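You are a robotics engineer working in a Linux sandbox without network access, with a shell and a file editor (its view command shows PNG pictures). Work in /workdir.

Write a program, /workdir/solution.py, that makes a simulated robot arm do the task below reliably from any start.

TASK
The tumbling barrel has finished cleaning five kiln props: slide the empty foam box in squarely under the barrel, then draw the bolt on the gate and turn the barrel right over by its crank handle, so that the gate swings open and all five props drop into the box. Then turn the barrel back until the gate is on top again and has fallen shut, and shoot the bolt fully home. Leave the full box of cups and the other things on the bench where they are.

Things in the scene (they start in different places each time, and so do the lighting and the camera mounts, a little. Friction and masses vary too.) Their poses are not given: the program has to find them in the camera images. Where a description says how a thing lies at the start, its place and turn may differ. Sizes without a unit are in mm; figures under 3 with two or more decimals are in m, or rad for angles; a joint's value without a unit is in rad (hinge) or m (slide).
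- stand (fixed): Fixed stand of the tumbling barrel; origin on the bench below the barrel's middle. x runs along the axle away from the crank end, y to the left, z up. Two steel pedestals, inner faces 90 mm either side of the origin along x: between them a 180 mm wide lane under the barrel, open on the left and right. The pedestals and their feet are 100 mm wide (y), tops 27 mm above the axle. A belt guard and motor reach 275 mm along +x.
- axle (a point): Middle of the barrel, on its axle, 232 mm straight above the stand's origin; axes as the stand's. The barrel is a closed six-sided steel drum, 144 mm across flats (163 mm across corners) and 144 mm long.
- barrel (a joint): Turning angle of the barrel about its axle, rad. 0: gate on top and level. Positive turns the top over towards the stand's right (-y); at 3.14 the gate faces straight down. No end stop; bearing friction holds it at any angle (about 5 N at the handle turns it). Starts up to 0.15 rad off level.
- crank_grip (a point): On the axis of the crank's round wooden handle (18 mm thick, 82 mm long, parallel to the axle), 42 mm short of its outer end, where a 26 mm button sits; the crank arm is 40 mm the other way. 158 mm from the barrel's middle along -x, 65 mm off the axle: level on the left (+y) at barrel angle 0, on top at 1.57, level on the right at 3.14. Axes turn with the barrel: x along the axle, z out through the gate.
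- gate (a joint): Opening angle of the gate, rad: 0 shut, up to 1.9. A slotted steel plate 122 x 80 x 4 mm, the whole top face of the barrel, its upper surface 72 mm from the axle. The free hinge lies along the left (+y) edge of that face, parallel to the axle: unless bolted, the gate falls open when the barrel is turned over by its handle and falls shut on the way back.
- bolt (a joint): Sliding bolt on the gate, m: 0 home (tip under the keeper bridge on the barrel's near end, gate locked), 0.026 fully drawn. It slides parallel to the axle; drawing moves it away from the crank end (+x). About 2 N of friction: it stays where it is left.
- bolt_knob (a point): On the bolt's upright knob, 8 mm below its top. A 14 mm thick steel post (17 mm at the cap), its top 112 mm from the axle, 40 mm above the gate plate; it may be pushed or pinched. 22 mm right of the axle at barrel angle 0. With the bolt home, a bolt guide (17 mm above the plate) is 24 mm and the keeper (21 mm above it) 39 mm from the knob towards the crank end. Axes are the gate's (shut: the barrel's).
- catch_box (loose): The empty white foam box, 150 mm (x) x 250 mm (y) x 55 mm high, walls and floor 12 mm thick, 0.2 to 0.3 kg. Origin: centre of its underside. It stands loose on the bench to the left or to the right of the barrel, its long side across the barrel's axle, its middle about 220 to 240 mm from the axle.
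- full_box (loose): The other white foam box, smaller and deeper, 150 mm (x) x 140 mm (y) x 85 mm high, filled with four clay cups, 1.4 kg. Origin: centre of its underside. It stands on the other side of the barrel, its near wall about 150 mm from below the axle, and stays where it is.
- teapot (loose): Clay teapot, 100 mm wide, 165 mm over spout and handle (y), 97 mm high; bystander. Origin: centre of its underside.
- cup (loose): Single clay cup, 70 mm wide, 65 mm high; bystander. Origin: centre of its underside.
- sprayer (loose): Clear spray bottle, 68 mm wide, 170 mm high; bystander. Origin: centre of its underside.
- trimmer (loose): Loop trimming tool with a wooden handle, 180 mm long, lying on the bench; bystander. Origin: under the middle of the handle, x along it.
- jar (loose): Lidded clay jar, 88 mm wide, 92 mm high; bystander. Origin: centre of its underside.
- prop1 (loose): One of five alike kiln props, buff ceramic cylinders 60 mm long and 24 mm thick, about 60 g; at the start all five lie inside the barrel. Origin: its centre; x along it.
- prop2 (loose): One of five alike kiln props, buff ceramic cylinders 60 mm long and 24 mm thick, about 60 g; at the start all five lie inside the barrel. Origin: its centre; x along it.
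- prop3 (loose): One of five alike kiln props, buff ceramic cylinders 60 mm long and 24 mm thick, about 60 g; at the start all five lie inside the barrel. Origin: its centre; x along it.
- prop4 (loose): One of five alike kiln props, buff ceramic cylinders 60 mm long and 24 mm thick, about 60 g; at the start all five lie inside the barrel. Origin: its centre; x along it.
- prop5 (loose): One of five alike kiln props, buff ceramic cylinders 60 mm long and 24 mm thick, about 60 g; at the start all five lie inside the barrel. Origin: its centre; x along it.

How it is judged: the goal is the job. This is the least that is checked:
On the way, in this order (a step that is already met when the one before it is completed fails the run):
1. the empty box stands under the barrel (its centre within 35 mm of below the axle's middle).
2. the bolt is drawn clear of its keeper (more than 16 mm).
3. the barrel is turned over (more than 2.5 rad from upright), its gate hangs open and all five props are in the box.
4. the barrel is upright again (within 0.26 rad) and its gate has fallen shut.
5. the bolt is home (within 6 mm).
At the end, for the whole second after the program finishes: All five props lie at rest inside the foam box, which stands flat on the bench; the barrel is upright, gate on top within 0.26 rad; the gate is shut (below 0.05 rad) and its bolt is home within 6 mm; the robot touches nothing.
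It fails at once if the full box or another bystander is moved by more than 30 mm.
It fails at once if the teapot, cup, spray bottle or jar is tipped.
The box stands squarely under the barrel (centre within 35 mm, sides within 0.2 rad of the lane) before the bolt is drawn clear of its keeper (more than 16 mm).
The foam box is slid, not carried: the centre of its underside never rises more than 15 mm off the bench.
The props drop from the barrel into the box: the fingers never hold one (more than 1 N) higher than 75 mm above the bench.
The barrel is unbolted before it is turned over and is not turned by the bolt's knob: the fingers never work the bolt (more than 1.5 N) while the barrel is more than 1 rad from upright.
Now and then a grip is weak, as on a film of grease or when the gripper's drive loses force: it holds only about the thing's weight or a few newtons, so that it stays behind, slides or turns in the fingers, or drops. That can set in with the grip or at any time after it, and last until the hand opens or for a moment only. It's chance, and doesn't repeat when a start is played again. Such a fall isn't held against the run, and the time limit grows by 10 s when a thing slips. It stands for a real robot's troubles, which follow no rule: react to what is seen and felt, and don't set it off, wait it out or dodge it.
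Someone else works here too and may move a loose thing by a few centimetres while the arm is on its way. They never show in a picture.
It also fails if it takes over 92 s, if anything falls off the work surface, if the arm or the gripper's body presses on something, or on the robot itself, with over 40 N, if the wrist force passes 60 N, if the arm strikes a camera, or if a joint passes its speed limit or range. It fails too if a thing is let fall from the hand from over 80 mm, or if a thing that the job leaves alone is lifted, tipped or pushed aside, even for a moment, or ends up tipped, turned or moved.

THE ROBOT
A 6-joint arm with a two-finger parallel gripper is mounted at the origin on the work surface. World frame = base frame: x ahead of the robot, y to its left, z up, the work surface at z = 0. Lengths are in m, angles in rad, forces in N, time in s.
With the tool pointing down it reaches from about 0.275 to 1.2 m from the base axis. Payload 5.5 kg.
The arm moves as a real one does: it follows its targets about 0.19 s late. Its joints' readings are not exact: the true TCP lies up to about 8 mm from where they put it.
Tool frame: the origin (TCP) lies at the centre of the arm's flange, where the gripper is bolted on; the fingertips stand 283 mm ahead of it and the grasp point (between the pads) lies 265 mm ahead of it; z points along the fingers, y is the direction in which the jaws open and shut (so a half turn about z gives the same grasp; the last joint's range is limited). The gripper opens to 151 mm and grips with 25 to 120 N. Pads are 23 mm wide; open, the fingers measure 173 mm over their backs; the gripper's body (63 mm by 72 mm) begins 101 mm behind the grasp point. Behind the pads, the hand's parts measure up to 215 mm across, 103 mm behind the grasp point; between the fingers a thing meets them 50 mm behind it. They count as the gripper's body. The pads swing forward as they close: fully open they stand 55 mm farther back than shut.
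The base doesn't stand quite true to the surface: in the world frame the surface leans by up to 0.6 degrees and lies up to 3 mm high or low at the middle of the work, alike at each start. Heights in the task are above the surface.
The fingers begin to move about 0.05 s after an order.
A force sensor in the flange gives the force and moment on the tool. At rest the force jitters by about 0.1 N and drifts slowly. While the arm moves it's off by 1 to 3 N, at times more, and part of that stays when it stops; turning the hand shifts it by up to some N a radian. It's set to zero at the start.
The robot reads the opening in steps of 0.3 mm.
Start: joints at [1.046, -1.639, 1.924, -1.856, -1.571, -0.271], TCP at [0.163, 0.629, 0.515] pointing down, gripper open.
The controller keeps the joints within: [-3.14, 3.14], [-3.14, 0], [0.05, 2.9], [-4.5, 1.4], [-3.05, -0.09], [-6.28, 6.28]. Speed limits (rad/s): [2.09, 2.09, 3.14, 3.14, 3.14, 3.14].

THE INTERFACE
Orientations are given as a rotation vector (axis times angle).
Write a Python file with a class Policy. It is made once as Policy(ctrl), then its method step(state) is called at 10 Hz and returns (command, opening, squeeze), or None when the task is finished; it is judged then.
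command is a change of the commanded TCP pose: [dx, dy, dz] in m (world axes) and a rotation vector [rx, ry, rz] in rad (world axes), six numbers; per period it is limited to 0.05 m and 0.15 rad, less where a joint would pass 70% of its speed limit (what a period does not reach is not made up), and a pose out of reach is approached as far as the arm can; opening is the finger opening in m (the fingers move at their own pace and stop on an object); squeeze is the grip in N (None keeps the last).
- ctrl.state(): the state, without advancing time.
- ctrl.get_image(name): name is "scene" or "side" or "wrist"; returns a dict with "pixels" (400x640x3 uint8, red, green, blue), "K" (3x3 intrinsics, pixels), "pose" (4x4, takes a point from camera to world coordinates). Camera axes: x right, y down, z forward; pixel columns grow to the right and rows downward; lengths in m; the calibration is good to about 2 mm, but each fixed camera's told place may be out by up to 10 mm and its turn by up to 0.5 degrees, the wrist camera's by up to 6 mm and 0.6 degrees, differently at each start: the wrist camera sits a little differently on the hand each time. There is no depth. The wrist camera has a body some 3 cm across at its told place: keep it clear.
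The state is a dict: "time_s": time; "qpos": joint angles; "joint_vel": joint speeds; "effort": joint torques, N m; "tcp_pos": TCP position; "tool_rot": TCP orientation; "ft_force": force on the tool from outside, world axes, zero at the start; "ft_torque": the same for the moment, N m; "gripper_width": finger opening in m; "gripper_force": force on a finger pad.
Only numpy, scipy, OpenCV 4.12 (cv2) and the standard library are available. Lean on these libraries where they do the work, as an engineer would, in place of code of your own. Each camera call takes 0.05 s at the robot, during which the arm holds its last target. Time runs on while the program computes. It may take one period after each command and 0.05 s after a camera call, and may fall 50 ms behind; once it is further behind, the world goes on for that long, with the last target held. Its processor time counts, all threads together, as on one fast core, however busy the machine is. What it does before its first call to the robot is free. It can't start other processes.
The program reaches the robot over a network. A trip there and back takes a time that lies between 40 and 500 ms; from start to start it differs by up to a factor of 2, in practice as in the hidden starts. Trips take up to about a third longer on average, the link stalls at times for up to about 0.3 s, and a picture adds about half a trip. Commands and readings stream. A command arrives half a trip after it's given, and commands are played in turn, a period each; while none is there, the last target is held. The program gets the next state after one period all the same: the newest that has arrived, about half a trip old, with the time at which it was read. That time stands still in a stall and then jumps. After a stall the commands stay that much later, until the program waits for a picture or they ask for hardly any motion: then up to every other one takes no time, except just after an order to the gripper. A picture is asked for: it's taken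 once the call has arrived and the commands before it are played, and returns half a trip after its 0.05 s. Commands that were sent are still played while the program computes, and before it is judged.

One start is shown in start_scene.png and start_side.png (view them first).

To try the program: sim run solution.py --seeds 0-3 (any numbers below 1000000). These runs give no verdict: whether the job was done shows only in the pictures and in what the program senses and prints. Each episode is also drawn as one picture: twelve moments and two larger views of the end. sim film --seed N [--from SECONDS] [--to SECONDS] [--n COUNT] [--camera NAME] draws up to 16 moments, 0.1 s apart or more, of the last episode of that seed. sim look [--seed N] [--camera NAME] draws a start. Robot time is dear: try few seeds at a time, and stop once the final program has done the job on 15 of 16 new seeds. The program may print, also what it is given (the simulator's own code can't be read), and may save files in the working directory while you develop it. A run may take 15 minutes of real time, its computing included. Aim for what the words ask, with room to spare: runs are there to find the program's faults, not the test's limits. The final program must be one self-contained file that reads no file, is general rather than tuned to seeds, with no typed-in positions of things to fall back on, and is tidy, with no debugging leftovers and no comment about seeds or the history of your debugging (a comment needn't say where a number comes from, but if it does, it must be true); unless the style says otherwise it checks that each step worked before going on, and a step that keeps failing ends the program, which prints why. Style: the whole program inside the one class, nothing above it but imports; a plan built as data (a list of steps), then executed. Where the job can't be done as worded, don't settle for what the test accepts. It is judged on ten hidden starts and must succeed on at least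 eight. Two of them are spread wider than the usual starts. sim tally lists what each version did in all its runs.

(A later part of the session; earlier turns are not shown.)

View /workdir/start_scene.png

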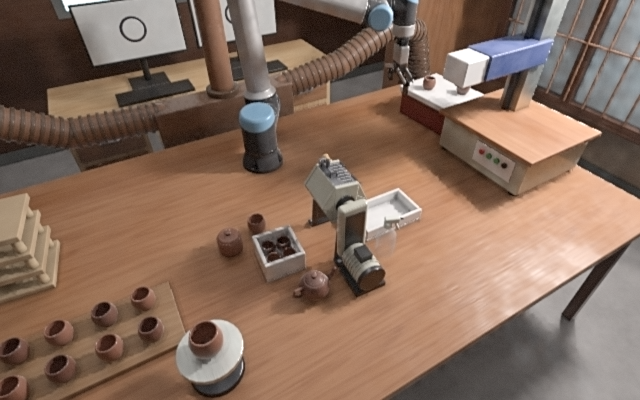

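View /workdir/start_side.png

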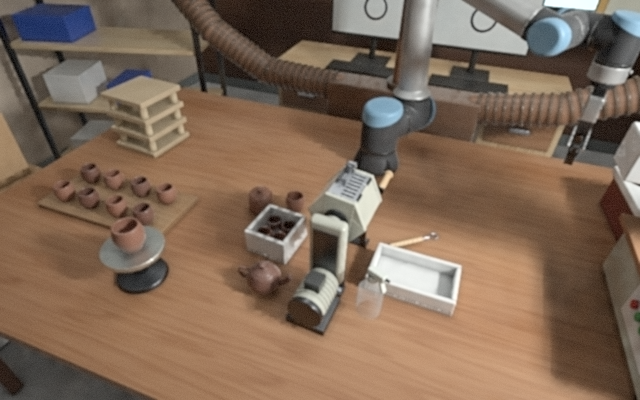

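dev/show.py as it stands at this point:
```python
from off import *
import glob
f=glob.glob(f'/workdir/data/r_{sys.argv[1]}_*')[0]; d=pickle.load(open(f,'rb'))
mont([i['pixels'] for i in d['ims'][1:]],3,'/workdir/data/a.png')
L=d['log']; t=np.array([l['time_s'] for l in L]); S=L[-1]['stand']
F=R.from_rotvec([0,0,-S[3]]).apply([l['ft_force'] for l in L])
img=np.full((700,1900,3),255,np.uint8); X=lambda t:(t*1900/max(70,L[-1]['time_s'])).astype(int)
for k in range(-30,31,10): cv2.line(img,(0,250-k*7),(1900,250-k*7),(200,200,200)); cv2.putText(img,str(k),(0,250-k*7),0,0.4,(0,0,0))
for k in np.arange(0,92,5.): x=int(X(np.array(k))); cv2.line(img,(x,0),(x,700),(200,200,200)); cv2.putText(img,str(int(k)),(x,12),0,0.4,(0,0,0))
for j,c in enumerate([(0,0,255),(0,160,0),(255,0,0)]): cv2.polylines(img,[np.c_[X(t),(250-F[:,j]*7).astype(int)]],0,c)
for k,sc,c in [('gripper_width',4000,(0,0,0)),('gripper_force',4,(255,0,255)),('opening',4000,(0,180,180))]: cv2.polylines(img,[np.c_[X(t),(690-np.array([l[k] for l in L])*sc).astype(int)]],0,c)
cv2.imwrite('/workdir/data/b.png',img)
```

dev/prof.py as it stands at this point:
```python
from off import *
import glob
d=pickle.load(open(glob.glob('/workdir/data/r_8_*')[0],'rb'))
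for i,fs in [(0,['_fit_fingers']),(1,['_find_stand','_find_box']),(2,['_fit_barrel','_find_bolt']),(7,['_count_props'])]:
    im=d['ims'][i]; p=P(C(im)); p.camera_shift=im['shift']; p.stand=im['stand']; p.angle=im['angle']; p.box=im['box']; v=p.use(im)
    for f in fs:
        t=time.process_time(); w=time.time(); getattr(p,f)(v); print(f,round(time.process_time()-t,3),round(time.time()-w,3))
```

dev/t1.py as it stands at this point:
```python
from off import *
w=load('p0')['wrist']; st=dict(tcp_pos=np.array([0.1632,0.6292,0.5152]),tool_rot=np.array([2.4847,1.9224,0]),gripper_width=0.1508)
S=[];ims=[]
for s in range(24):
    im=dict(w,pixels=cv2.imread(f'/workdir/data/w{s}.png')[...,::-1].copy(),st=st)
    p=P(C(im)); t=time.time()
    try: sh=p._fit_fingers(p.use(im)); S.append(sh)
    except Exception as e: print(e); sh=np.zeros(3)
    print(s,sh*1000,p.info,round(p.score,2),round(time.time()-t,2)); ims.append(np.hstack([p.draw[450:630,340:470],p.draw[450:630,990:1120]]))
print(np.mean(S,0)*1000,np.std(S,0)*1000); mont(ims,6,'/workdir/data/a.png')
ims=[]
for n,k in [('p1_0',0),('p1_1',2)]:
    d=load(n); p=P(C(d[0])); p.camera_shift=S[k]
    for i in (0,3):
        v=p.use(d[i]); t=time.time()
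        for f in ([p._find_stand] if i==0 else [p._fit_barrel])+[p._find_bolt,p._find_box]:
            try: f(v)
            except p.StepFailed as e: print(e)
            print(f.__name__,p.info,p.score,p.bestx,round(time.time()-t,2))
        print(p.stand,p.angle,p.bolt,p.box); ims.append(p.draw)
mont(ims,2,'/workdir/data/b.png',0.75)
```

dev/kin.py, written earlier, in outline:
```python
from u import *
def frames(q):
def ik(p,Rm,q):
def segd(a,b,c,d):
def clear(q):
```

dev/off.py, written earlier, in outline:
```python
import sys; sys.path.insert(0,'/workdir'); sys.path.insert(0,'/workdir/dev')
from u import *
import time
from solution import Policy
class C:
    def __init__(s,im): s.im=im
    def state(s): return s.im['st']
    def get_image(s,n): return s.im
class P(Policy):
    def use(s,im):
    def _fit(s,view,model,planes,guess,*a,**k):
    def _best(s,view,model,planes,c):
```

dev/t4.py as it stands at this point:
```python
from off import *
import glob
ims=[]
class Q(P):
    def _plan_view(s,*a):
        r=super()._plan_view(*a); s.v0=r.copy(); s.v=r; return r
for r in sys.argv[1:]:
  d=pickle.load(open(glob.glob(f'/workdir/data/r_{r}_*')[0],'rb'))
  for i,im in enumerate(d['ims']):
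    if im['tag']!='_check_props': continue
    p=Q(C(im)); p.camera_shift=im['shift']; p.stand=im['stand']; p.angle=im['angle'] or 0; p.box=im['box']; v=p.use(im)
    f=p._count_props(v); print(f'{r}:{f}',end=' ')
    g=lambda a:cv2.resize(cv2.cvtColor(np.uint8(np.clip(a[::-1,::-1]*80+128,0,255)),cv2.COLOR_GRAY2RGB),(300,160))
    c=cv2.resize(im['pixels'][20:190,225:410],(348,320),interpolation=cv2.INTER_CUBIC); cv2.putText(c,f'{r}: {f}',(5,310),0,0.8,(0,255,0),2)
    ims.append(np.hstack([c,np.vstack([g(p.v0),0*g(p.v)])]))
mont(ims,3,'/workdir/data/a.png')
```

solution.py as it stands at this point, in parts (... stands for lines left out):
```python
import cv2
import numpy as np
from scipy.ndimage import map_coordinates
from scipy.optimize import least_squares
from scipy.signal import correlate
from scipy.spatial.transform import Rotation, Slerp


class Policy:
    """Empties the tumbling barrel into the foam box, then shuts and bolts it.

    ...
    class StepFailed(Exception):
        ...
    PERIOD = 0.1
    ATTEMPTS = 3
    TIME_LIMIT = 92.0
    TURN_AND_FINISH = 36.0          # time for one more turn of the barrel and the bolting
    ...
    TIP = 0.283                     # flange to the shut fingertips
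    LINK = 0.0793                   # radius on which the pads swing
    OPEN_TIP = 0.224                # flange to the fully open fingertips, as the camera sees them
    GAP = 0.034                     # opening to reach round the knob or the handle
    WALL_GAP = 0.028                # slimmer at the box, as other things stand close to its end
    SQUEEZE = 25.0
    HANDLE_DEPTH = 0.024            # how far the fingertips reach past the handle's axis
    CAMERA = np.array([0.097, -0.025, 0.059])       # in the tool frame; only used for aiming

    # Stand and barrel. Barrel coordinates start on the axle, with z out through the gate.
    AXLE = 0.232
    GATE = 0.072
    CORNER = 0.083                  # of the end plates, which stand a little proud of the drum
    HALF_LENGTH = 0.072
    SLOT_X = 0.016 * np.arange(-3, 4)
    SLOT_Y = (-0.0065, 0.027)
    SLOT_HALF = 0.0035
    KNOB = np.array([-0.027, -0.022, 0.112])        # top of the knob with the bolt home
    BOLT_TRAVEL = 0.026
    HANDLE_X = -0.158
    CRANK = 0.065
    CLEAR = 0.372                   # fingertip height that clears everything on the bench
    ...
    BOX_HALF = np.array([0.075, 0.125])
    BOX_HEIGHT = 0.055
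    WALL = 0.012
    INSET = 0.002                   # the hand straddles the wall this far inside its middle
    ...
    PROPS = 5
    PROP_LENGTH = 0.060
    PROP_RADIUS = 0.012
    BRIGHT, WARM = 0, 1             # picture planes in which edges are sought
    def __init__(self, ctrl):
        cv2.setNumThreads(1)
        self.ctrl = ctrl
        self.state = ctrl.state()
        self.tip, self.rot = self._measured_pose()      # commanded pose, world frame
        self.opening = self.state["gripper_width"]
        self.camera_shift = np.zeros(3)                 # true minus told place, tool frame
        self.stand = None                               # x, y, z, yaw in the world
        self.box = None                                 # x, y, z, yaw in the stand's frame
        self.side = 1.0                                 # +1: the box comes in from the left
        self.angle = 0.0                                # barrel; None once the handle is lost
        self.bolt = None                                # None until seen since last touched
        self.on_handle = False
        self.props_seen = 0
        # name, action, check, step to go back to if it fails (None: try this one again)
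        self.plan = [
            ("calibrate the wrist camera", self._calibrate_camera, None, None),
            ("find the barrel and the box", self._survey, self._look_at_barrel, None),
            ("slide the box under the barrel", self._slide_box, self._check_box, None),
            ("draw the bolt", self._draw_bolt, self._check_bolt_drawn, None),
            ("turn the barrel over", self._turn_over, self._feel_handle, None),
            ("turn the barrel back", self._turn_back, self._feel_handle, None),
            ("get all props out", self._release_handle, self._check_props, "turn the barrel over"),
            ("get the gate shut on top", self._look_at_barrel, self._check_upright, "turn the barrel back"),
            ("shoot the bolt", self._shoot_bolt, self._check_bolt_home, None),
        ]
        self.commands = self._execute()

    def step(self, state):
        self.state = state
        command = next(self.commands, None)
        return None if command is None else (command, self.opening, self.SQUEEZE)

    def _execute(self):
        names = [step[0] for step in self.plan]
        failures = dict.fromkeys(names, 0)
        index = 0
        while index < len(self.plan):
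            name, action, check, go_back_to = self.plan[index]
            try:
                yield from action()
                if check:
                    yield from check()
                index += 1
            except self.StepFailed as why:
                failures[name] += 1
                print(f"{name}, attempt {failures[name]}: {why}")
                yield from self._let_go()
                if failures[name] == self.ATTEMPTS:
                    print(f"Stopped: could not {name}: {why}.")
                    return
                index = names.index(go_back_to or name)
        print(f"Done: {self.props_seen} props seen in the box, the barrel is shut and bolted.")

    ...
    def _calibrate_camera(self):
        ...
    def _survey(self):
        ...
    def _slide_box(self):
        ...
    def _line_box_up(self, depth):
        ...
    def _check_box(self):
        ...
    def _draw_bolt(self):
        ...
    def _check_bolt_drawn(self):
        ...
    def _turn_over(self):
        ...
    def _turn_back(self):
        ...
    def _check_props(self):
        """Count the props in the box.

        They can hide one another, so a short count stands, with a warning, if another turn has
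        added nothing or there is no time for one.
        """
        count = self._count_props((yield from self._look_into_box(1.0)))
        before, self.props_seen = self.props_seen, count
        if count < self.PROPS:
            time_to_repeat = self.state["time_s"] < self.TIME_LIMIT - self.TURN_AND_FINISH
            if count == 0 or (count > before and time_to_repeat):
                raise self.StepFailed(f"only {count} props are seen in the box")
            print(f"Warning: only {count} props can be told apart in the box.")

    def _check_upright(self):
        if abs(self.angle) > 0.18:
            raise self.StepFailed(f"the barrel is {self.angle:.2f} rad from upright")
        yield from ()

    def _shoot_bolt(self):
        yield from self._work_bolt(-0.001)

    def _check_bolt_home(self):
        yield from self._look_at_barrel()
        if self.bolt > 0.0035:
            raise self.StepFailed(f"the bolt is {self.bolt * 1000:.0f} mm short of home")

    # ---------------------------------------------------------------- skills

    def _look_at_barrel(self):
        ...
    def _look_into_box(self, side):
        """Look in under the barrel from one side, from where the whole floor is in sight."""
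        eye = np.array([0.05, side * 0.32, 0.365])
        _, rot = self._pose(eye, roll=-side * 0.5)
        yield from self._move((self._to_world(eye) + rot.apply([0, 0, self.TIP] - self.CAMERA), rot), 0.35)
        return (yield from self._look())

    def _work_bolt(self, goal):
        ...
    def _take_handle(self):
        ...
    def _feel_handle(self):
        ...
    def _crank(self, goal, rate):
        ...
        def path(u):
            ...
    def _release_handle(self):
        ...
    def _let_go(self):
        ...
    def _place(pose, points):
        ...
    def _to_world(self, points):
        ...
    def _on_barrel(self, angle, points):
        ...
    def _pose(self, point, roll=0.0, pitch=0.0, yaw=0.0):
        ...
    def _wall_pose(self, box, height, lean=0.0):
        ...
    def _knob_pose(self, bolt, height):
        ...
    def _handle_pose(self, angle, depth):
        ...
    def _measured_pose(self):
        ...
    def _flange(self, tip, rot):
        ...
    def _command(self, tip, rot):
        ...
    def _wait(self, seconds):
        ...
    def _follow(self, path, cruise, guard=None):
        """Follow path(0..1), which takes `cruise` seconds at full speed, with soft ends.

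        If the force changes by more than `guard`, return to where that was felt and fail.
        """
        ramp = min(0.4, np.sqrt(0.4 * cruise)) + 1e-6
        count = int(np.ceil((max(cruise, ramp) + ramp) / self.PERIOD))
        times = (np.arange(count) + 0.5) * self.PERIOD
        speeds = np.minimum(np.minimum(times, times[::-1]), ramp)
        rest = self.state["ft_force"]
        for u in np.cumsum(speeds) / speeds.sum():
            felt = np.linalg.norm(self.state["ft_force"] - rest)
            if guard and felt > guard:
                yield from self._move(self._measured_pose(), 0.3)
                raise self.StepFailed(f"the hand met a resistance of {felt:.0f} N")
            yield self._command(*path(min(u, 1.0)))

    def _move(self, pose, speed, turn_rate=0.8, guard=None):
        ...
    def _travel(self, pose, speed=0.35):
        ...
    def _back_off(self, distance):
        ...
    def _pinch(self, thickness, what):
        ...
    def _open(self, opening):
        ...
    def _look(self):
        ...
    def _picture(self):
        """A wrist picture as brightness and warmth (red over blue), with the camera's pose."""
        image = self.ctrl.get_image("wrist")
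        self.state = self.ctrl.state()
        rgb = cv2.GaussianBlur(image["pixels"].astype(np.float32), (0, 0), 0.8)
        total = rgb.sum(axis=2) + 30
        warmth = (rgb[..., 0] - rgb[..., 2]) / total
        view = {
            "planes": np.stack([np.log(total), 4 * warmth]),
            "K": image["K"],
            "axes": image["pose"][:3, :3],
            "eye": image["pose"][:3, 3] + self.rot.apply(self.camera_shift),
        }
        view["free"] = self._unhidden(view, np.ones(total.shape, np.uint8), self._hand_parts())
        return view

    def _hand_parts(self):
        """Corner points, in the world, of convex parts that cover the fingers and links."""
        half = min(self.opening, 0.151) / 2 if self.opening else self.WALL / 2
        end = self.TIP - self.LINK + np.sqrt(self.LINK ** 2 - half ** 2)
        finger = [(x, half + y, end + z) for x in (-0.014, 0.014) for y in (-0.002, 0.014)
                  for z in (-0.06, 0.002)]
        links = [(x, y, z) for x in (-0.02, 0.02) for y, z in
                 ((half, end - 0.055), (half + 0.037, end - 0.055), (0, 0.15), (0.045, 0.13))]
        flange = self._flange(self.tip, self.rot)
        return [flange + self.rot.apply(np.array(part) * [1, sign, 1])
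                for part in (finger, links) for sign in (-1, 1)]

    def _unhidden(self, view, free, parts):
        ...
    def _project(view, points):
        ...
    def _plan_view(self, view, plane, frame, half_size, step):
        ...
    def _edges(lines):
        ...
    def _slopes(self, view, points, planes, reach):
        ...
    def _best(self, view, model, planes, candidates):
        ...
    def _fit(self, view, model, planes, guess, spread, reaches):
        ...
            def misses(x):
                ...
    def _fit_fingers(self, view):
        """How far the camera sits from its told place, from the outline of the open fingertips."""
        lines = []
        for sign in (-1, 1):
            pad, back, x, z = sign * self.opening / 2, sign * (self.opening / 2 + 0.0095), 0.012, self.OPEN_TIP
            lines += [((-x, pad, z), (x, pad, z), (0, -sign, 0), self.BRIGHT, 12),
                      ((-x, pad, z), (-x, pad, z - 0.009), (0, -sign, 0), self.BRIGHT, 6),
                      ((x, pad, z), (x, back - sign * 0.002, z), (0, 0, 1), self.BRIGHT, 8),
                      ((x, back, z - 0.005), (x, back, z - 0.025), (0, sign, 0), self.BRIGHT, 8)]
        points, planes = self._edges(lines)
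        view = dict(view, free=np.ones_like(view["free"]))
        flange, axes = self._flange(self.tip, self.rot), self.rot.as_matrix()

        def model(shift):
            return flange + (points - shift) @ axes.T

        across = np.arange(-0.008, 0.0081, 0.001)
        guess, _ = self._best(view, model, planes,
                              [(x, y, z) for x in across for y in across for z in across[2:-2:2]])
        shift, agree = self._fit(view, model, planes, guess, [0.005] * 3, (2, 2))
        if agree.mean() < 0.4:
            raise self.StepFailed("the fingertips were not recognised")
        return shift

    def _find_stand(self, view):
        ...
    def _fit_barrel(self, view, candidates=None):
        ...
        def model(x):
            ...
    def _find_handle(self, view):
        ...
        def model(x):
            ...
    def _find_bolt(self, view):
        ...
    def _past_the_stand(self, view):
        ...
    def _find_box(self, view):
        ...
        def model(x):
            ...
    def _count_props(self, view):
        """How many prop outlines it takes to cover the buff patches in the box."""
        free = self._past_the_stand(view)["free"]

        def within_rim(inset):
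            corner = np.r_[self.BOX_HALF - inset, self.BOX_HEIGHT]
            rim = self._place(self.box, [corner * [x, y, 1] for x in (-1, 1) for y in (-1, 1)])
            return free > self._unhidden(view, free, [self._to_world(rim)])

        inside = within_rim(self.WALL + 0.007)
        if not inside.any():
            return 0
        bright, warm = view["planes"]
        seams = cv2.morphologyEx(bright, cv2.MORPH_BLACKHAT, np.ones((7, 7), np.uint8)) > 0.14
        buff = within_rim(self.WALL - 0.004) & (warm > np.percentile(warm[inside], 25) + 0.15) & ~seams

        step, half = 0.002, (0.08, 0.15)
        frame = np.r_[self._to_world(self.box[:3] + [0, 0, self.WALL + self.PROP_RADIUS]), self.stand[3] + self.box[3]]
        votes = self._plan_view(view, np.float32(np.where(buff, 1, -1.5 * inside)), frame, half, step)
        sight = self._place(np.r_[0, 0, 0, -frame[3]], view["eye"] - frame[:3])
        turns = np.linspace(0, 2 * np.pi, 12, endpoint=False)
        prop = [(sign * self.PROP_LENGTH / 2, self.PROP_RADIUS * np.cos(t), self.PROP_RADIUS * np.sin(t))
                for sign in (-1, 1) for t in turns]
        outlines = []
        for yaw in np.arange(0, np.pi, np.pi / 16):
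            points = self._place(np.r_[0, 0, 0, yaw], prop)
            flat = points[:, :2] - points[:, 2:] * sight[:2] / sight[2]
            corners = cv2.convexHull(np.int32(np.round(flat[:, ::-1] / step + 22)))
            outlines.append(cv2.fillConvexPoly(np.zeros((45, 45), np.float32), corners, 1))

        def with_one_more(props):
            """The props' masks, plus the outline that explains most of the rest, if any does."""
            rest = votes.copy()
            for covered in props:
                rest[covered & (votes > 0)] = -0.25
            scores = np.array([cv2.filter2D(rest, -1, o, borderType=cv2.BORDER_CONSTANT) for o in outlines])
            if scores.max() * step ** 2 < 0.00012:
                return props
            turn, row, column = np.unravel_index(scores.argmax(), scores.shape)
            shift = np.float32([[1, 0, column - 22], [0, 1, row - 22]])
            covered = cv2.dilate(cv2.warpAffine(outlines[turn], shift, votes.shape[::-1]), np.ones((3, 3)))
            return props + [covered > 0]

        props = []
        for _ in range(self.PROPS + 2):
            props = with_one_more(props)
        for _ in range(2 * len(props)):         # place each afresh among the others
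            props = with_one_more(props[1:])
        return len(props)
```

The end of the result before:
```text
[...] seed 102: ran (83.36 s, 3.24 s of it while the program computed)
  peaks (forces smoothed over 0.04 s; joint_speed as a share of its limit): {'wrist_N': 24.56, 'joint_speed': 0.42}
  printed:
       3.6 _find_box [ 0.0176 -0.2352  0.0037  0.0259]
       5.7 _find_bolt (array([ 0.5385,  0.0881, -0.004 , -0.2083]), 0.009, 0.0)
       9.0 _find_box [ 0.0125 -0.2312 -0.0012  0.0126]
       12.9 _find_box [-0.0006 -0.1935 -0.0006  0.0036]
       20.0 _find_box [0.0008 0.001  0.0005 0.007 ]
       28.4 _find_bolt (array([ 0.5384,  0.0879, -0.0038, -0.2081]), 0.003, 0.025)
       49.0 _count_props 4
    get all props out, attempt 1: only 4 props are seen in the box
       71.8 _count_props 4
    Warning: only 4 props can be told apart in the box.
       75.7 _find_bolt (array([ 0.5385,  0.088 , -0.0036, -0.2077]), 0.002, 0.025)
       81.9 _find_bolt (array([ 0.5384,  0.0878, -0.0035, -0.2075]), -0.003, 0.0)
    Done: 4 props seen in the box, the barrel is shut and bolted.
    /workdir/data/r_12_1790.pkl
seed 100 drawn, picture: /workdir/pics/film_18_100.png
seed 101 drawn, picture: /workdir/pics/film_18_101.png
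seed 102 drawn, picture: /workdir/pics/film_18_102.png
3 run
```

```bash
cd /workdir/dev; python3 show.py 10; python3 t4.py 10 11 12 13
```

View /workdir/data/a.png

View /workdir/data/b.png

```text
10:5 11:5 12:4 12:4 13:4 13:4
```

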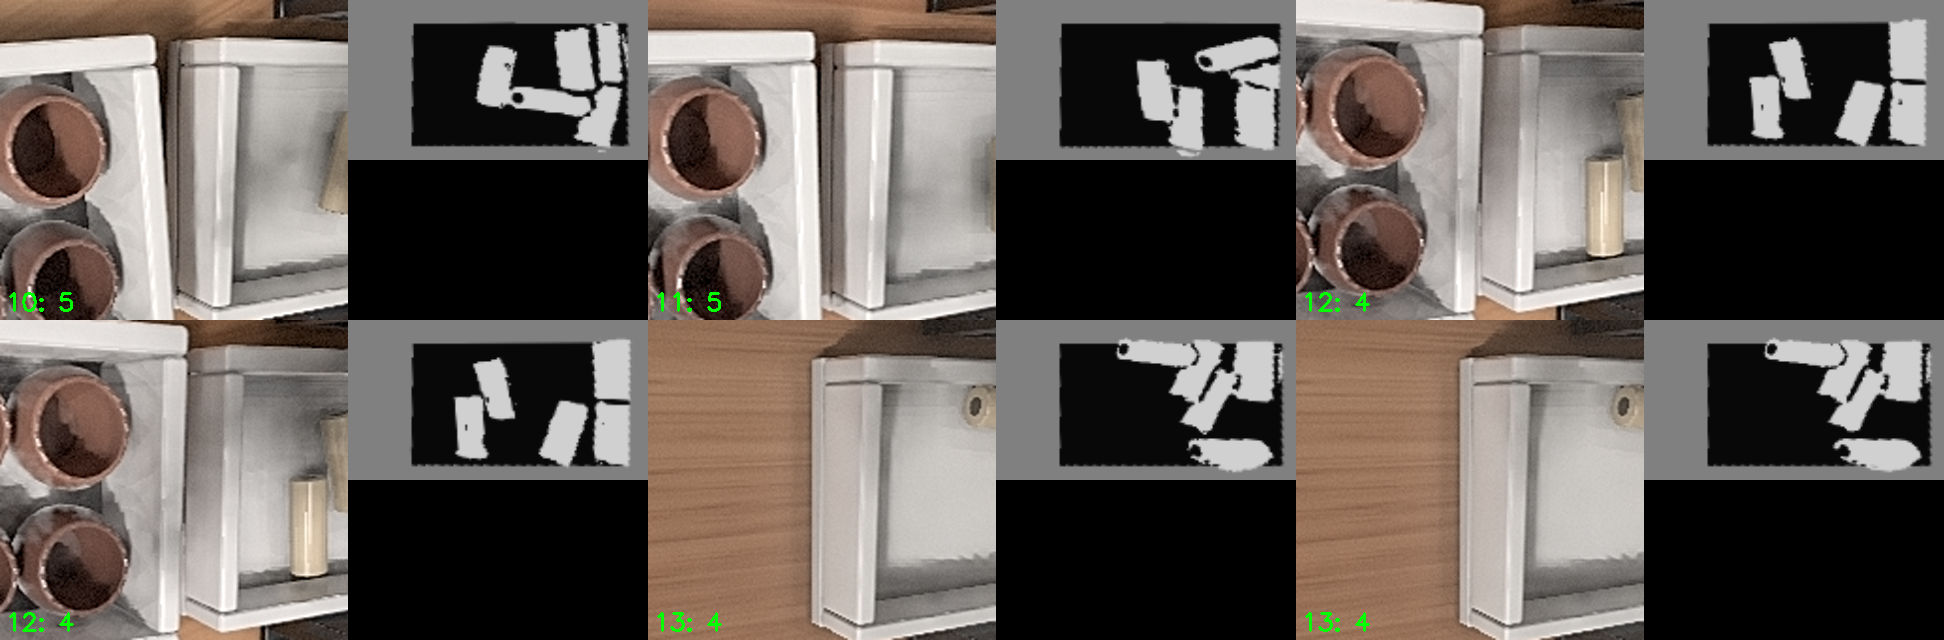

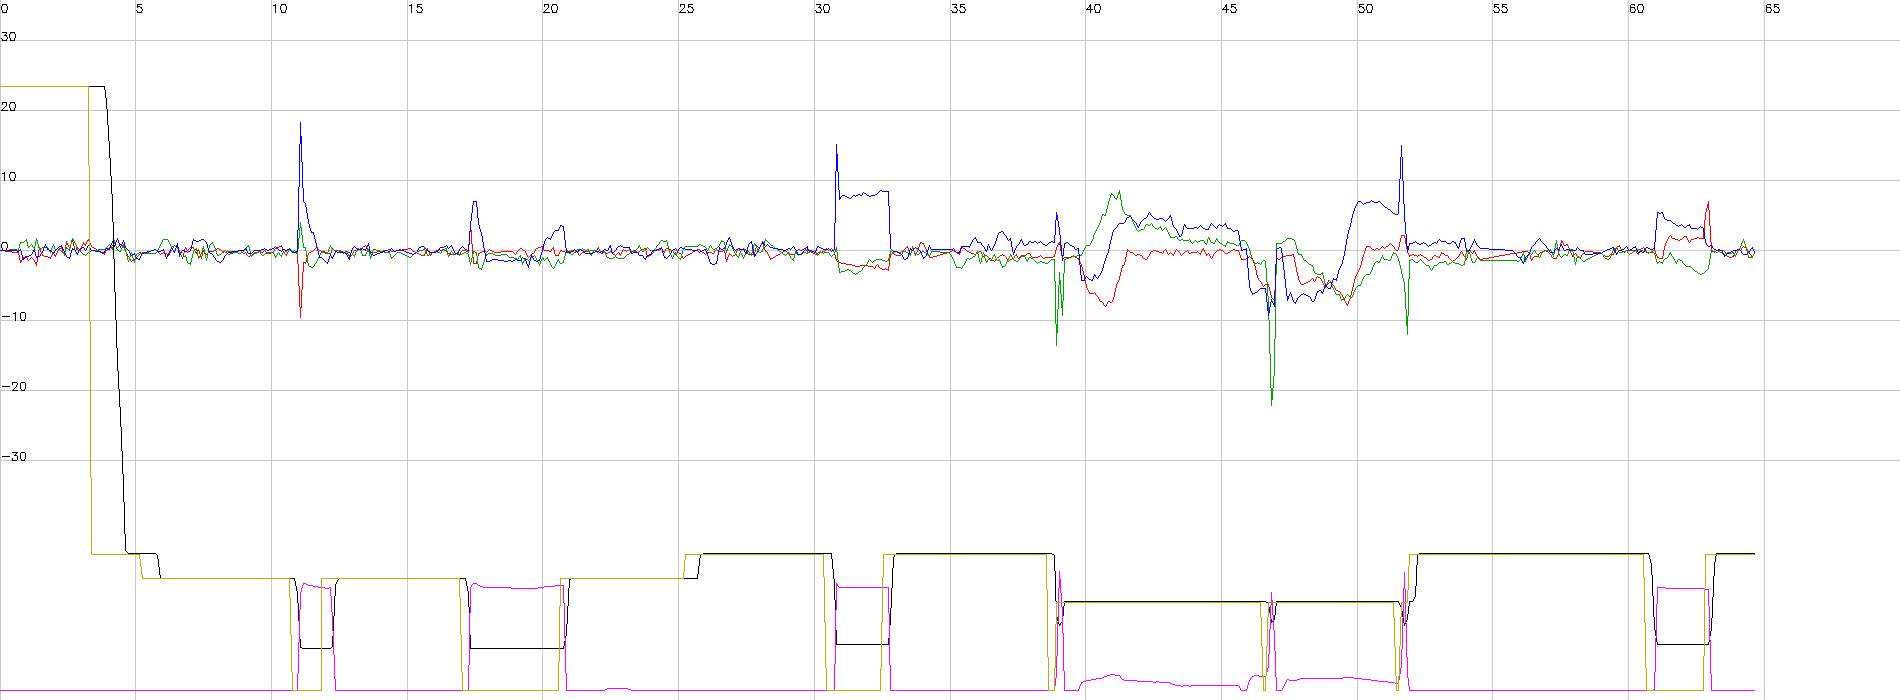

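```bash
cd /workdir; python3 - <<'E'
s=open('solution.py').read()
def between(a,b,new):
    global s
    i=s.index(a); j=s.index(b,i); s=s[:i]+new+s[j:]
def rep(a,b):
    global s
    assert s.count(a)==1,a
    s=s.replace(a,b)
rep("import cv2\n","from collections import deque\n\nimport cv2\n")
rep("import correlate","import correlate, fftconvolve")
rep('''        self.camera_shift = np.zeros(3) ''','''        self.forces = deque(maxlen=11)                  # the last second's readings
        self.camera_shift = np.zeros(3) ''')
rep("        self.state = state\n","        self.state = state\n        self.forces.append(state[\"ft_force\"])\n")
rep('rest = self.state["ft_force"]','rest = np.median(self.forces, axis=0)')
rep("across = np.arange(-0.008, 0.0081, 0.001)","across = np.arange(-0.0084, 0.0085, 0.0012)")
rep("for z in across[2:-2:2]]","for z in across[1::2]]")
between("        def with_one_more","        props = []\n",'''        cores = np.array([cv2.erode(outline, np.ones((5, 5))) for outline in outlines])

        def with_one_more(props):
            """The props' masks, plus the outline that explains most of the rest, if any does."""
            rest = votes.copy()
            for covered in props:
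                rest[covered & (votes > 0)] = -0.25
            scores = fftconvolve(rest[None], cores, axes=(1, 2))[:, 22:-22, 22:-22]
            if scores.max() * step ** 2 < 0.00012:
                return props
            turn, row, column = np.unravel_index(scores.argmax(), scores.shape)
            shift = np.float32([[1, 0, column - 22], [0, 1, row - 22]])
            return props + [cv2.warpAffine(outlines[turn], shift, votes.shape[::-1]) > 0]

''')
open('solution.py','w').write(s)
E
cd dev; sed -i 's/\[20:190,225:410\]/[15:205,330:535]/' t4.py; export PYTHONDONTWRITEBYTECODE=1; rm -rf ../__pycache__; cp ../solution.py /tmp/keep.py
for e in 3 5 7; do for th in 0.00012 0.00018; do for bh in 5 7; do sed "s/outline, np.ones((5, 5))/outline, np.ones(($e, $e))/; s/< 0.00012/< $th/; s/np.ones((7, 7), np.uint8)/np.ones(($bh, $bh), np.uint8)/" /tmp/keep.py > ../solution.py; echo $e $th $bh $(python3 t4.py 0 2 3 4 5 6 7 8 9 10 11 12 13); done; done; done; cp /tmp/keep.py ../solution.py; python3 prof.py
```

```text
3 0.00012 5 0:5 2:5 3:6 4:5 5:5 6:5 7:5 8:5 8:3 8:5 8:3 9:5 10:5 11:5 12:5 12:5 13:6 13:6
3 0.00012 7 0:5 2:5 3:5 4:5 5:5 6:5 7:5 8:5 8:2 8:5 8:2 9:5 10:5 11:5 12:5 12:5 13:6 13:7
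3 0.00018 5 0:4 2:5 3:6 4:5 5:5 6:5 7:5 8:5 8:3 8:5 8:3 9:5 10:5 11:5 12:5 12:5 13:5 13:6
3 0.00018 7 0:4 2:5 3:5 4:5 5:4 6:5 7:5 8:5 8:2 8:5 8:2 9:5 10:5 11:5 12:5 12:5 13:6 13:4
5 0.00012 5 0:5 2:5 3:6 4:5 5:5 6:5 7:5 8:5 8:3 8:5 8:3 9:5 10:5 11:5 12:5 12:5 13:6 13:6
5 0.00012 7 0:5 2:5 3:5 4:5 5:5 6:5 7:5 8:5 8:3 8:5 8:3 9:5 10:5 11:5 12:5 12:5 13:6 13:6
5 0.00018 5 0:4 2:5 3:6 4:5 5:5 6:5 7:5 8:5 8:3 8:5 8:3 9:5 10:5 11:5 12:5 12:5 13:5 13:5
5 0.00018 7 0:4 2:5 3:5 4:5 5:4 6:5 7:5 8:5 8:3 8:5 8:3 9:5 10:5 11:5 12:5 12:5 13:5 13:5
7 0.00012 5 0:5 2:6 3:5 4:5 5:5 6:5 7:5 8:5 8:4 8:5 8:4 9:6 10:5 11:5 12:6 12:6 13:7 13:7
7 0.00012 7 0:5 2:5 3:5 4:5 5:5 6:5 7:6 8:5 8:4 8:5 8:4 9:5 10:5 11:6 12:5 12:5 13:7 13:6
7 0.00018 5 0:4 2:5 3:5 4:5 5:5 6:5 7:5 8:5 8:3 8:5 8:3 9:5 10:5 11:5 12:6 12:6 13:7 13:6
7 0.00018 7 0:4 2:5 3:5 4:5 5:5 6:5 7:5 8:5 8:3 8:5 8:3 9:5 10:5 11:5 12:5 12:5 13:7 13:6
_fit_fingers 0.126 0.134
_find_stand 0.115 0.117
_find_box 0.131 0.131
_fit_barrel 0.419 0.431
_find_bolt 0.003 0.003
_count_props 0.107 0.111
```

```bash
cd /workdir; export PYTHONDONTWRITEBYTECODE=1; python3 - <<'E'
s=open('solution.py').read()
def between(a,b,new):
    global s
    i=s.index(a); j=s.index(b,i); s=s[:i]+new+s[j:]
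def rep(a,b):
    global s
    assert s.count(a)==1,a
    s=s.replace(a,b)
rep("< 0.00012:","< 0.0002:")
rep('''        sight = self._place(np.r_[0''','''        votes[:, round((half[1] + 0.1) / step):] *= 2       # behind the near wall only a sliver of a prop shows
        sight = self._place(np.r_[0''')
rep("self._look_at_barrel, self._check_upright,","self._withdraw, self._check_upright,") if 0 else None
between("    def _check_upright","    def _shoot_bolt",'''    def _check_upright(self):
        try:
            yield from self._look_at_barrel()
        except self.StepFailed:
            self.angle = None
            raise
        if abs(self.angle) > 0.18:
            raise self.StepFailed(f"the barrel is {self.angle:.2f} rad from upright")

''')
rep('("get the gate shut on top", self._look_at_barrel, self._check_upright,','("get the gate shut on top", None, self._check_upright,')
rep('''                yield from action()
                if check:
                    yield from check()
''','''                for part in filter(None, (action, check)):
                    yield from part()
''')
rep("self.props_seen, count\n","self.props_seen, min(count, self.PROPS)\n")
open('solution.py','w').write(s)
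E
cd dev; python3 t4.py 0 2 3 4 5 6 7 8 9 10 11 12 13; echo; python3 t1.py 2>&1 | head -25 | cut -c1-100; cat > t5.py <<'E'
from kin import *
import glob
from multiprocessing import Pool
lim=0.7*np.array([2.09,2.09,3.14,3.14,3.14,3.14]); lo=np.array([-3.14,-3.14,0.05,-4.5,-3.05,-6.28]); hi=np.array([3.14,0,2.9,1.4,-0.09,6.28])
def job(a):
    r,x,y,w=a
    L=pickle.load(open(glob.glob(f'/workdir/data/r_{r}_*')[0],'rb'))['log']; S=L[-1]['stand']; L=[l for l in L if l['time_s']>5.6 and l['time_s']<58]
    Rz=R.from_rotvec([0,0,w-S[3]]); q=np.array([-0.3,-1.8,2.1,-1.9,-1.57,-0.3]); sp=(0,'');cl=(9,'');mg=9
    for k,l in enumerate(L):
        Rr=Rz*R.from_rotvec(l['rot']); p=Rz.apply(l['tip']-S[:3])+[x,y,0]-Rr.apply([0,0,0.283])
        qn=ik(p,Rr.as_matrix(),q)
        if np.isnan(qn).any(): return a,'IK fail',l['tag']
        if k: sp=max(sp,(round(float((np.abs(qn-q)/0.1/lim).max()),2),l['tag']))
        q=qn; mg=min(mg,(q-lo).min(),(hi-q).min())
        if k%3==0: cl=min(cl,(round(float(clear(q)),3),l['tag']))
    return a,sp,cl,round(mg,2)
for o in Pool(4).map(job,[(r,x,y,w) for r in (11,7) for x in (0.5,0.72) for y in (-0.15,0.15) for w in (-0.7,0.6)]): print(*o)
E
OPENBLAS_NUM_THREADS=1 python3 t5.py
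```

```text
0:4 2:5 3:5 4:5 5:4 6:5 7:5 8:5 8:3 8:5 8:3 9:5 10:5 11:5 12:5 12:5 13:5 13:5 
0 [ 3.5117 -0.2706  0.0667] guess [ 0.0036 -0.     -0.    ] agree 49/68/68 0.63 0.15
1 [ 2.4412  5.4808 -0.5067] guess [ 0.0024  0.006  -0.    ] agree 51/68/68 0.66 0.13
2 [ 3.8234 -0.0306 -1.6172] guess [ 0.0048 -0.     -0.0024] agree 46/68/68 0.63 0.14
3 [-0.1986  1.1985  0.8131] guess [-0.      0.0012 -0.    ] agree 58/68/68 0.65 0.13
4 [-0.4171  1.0195 -6.2289] guess [-0.      0.0012 -0.0072] agree 55/68/68 0.55 0.31
5 [-3.8416  0.0829 -4.032 ] guess [-0.0036 -0.     -0.0048] agree 53/68/68 0.62 0.15
6 [ 0.2655 -0.5278  2.6466] guess [-0.     -0.      0.0024] agree 49/68/68 0.59 0.14
7 [0.5942 2.5643 0.0447] guess [-0.      0.0024 -0.    ] agree 49/68/68 0.66 0.15
8 [ 0.9764  2.7928 -0.0838] guess [ 0.0012  0.0036 -0.    ] agree 46/68/68 0.61 0.15
9 [-0.6512 -1.0063 -0.0156] guess [-0.0012 -0.0012 -0.    ] agree 55/68/68 0.68 0.15
10 [ 4.0811  5.1968 -4.466 ] guess [ 0.0036  0.0048 -0.0048] agree 57/68/68 0.62 0.14
11 [ 4.5866 -0.8021 -2.4505] guess [ 0.0048 -0.0012 -0.0024] agree 57/68/68 0.72 0.15
12 [-2.1868  2.0252  1.8534] guess [-0.0024  0.0024  0.0024] agree 55/68/68 0.81 0.15
13 [-0.3374 -1.8208  1.1139] guess [-0.     -0.0024 -0.    ] agree 53/68/68 0.59 0.14
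14 [ 2.2945  0.2952 -0.7077] guess [ 0.0024 -0.     -0.    ] agree 53/68/68 0.63 0.15
15 [-0.9734  7.0045  2.1799] guess [-0.0012  0.0072  0.0024] agree 53/68/68 0.75 0.14
16 [2.7198 2.2785 2.2409] guess [0.0024 0.0024 0.0024] agree 54/68/68 0.74 0.13
17 [-4.1862  1.8642  1.7804] guess [-0.0036  0.0024  0.0024] agree 47/68/68 0.68 0.12
18 [3.099  0.6594 3.1139] guess [0.0024 0.0012 0.0048] agree 52/68/68 0.58 0.13
19 [ 0.4193  4.0932 -1.2872] guess [-0.      0.0036 -0.0024] agree 45/68/68 0.42 0.12
20 [-0.0373  1.1006  0.7823] guess [-0.      0.0012 -0.    ] agree 56/68/68 0.64 0.13
21 [-2.2259  0.5576  0.1534] guess [-0.0024  0.0012 -0.    ] agree 44/68/68 0.54 0.19
22 [ 1.546   0.0967 -3.2858] guess [ 0.0012 -0.     -0.0024] agree 56/68/68 0.74 0.13
23 [0.6349 0.3198 3.5994] guess [-0.     -0.      0.0048] agree 57/68/68 0.65 0.12
[ 0.6641  1.4238 -0.1789] [2.3305 2.1536 2.455 ]
(11, 0.5, -0.15, -0.7) (0.65, '_work_bolt') (0.09, '_crank') 0.47
(11, 0.5, -0.15, 0.6) (0.65, '_take_handle') (0.037, '_feel_handle') 0.07
(11, 0.5, 0.15, -0.7) (1.28, '_work_bolt') (0.022, '_check_box') 0.24
(11, 0.5, 0.15, 0.6) (0.71, '_take_handle') (0.054, '_crank') 0.54
(11, 0.72, -0.15, -0.7) (0.46, '_work_bolt') (0.088, '_take_handle') 0.72
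(11, 0.72, -0.15, 0.6) (0.49, '_crank') (0.043, '_take_handle') 0.34
(11, 0.72, 0.15, -0.7) (0.58, '_work_bolt') (0.096, '_take_handle') 0.43
(11, 0.72, 0.15, 0.6) (0.62, '_take_handle') (0.046, '_crank') 0.4
(7, 0.5, -0.15, -0.7) (0.6, '_work_bolt') (0.087, '_check_box') 0.62
(7, 0.5, -0.15, 0.6) (0.84, '_look_at_barrel') (0.048, '_check_props') 0.13
(7, 0.5, 0.15, -0.7) (0.56, '_check_box') (0.047, '_crank') 0.31
(7, 0.5, 0.15, 0.6) (0.66, '_take_handle') (0.057, '_crank') 0.48
(7, 0.72, -0.15, -0.7) (0.54, '_check_box') (0.087, '_check_box') 0.72
(7, 0.72, -0.15, 0.6) (0.44, '_take_handle') (0.048, '_check_props') 0.43
(7, 0.72, 0.15, -0.7) (0.64, '_check_box') (0.099, '_check_box') 0.36
(7, 0.72, 0.15, 0.6) (0.53, '_take_handle') (0.05, '_crank') 0.47
```

```bash
cd /workdir; export PYTHONDONTWRITEBYTECODE=1; python3 - <<'E'
s=open('solution.py').read()
def rep(a,b):
    global s
    assert s.count(a)==1,a
    s=s.replace(a,b)
rep("(half[1] + 0.1) / step","(half[1] + 0.085) / step")
rep("    CAMERA = np.array([0.097, -0.025, 0.059])       # in the tool frame; only used for aiming\n","")
rep('''        self.camera_shift = np.zeros(3) ''','''        self.mount = None                               # wrist camera's told place and turn, tool frame
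        self.camera_shift = np.zeros(3) ''')
rep("[0, 0, self.TIP] - self.CAMERA","[0, 0, self.TIP] - self.mount[0]")
rep('''        rgb = cv2.GaussianBlur''','''        self._track_hand(image["pose"])
        rgb = cv2.GaussianBlur''')
rep('''    def _hand_parts(self):''','''    def _track_hand(self, camera):
        """Take the hand's pose from a picture's if the controller has cut a move short."""
        eye, turn = camera[:3, 3], Rotation.from_matrix(camera[:3, :3])
        if self.mount is None:
            self.mount = self.rot.inv().apply(eye - self._flange(self.tip, self.rot)), self.rot.inv() * turn
        rot = turn * self.mount[1].inv()
        tip = eye + rot.apply([0, 0, self.TIP] - self.mount[0])
        if np.linalg.norm(tip - self.tip) > 0.008:
            self.tip, self.rot = tip, rot

    def _hand_parts(self):''')
open('solution.py','w').write(s)
E
cd dev; python3 t4.py 0 2 3 4 5 6 7 8 9 10 11 12 13; python3 - <<'E'
from off import *
import glob
for r in range(6,14):
    d=pickle.load(open(glob.glob(f'/workdir/data/r_{r}_*')[0],'rb')); H=np.linalg.inv(toolT(d['ims'][0]['st']))@d['ims'][0]['pose']; o=[]
    for im in d['ims'][1:]:
        l=[l for l in d['log'] if l['time_s']<im['st']['time_s']-1e-6][-1]; T=im['pose']@np.linalg.inv(H)
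        o.append(np.linalg.norm(T[:3,3]+0.283*T[:3,2]-l['tip'])*1000)
    print(np.round(o,1))
E
cat > inject.py <<'E'

_Logged=Policy
class Policy(_Logged):
    dropped=False; slipped=False
    def step(s,st):
        r=_Logged.step(s,st)
        if r is None: return r
        c,w,f=r
        if s.tag=='_crank' and s.angle>2.5 and s.angle<3.1 and not s.dropped:
            s.n=getattr(s,'n',0)+1
            if s.n>14: w=0.151
        if s.tag=='_feel_handle' and getattr(s,'n',0)>14: s.dropped=True
        return c,w,f
E
cd ..; (cat solution.py; echo "VERBOSE=1"; cat dev/tail.py dev/inject.py) > dev/injected.py; sim run dev/injected.py --seeds 103
```

```text
0:5 2:5 3:5 4:5 5:5 6:5 7:5 8:5 8:3 8:5 8:3 9:5 10:5 11:5 12:5 12:5 13:5 13:5 [3.2 4.4 2.2 1.4 4.8 1.9 5.  2.9 1. ]
[3.3 4.2 2.4 1.5 4.9 2.3 4.1 3.9 0.9]
[3.3 4.6 2.2 1.4 4.8 3.6 4.1 1.1 4.1 2.9 3.6]
[3.3 4.5 2.2 1.4 6.8 2.4 5.  3.9 0.9]
[3.3 4.6 2.2 4.6 1.3 1.4 4.4 5.5 2.2 3.8 2.9 0.8]
[3.7 5.6 2.1 1.4 4.4 1.8 3.8 2.8 0.7]
[2.9 4.3 2.4 1.7 4.4 2.2 0.8 3.8 2.8 1. ]
[4.1 3.9 2.4 1.4 4.8 2.2 0.8 3.8 2.7 1. ]
seed 103: ran (72.98 s, 2.14 s of it while the program computed)
  peaks (forces smoothed over 0.04 s; joint_speed as a share of its limit): {'wrist_N': 25.34, 'joint_speed': 0.42}
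  printed:
    0.3 _survey 
       4.5 _find_box [0.0092 0.2212 0.0002 0.0295]
    4.5 _look_at_barrel 
       6.2 _find_bolt (array([ 0.6358,  0.0209, -0.0019,  0.4518]), 0.134, 0.0)
    6.2 _slide_box 
       9.8 _find_box [ 0.0063  0.2203 -0.0026  0.0337]
       13.6 _find_box [-0.0002  0.1931 -0.0024 -0.0004]
    19.1 _check_box 
       20.7 _find_box [-0.0013  0.0011 -0.0027 -0.0027]
    20.7 _work_bolt (0.024499999999999997,)
    28.0 _look_at_barrel 
       29.2 _find_bolt (array([ 0.6359,  0.0206, -0.0018,  0.4514]), 0.125, 0.024)
    29.2 _take_handle 
    32.8 _feel_handle 
    33.8 _crank (1.9, 0.85)
    36.3 _crank (3.291592653589793, 0.45)
    39.8 _crank (2.991592653589793, 0.6)
    40.8 _feel_handle 
    41.6 _take_handle 
    41.6 _crank (0.0, 0.8)
    45.8 _feel_handle 
    turn the barrel back, attempt 1: the fingers closed to 7 mm, not on the crank handle
    47.0 _release_handle 
    48.2 _take_handle 
       51.6 _find_handle 2.1700000000000026
    54.2 _feel_handle 
    55.2 _crank (0.0, 0.8)
    58.4 _feel_handle 
    59.2 _release_handle 
    60.2 _check_props 
       62.1 _count_props 6
    62.1 _look_at_barrel 
       65.3 _find_bolt (array([ 0.6359,  0.0208, -0.0018,  0.4525]), 0.043, 0.0245)
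    65.3 _work_bolt (-0.001,)
    70.4 _look_at_barrel 
       71.4 _find_bolt (array([ 0.6359,  0.0207, -0.0018,  0.4526]), 0.04, 0.0)
    Done: 5 props seen in the box, the barrel is shut and bolted.
    /workdir/data/r_14_2611.pkl
seed 103 drawn, picture: /workdir/pics/film_19_103.png
1 run
```

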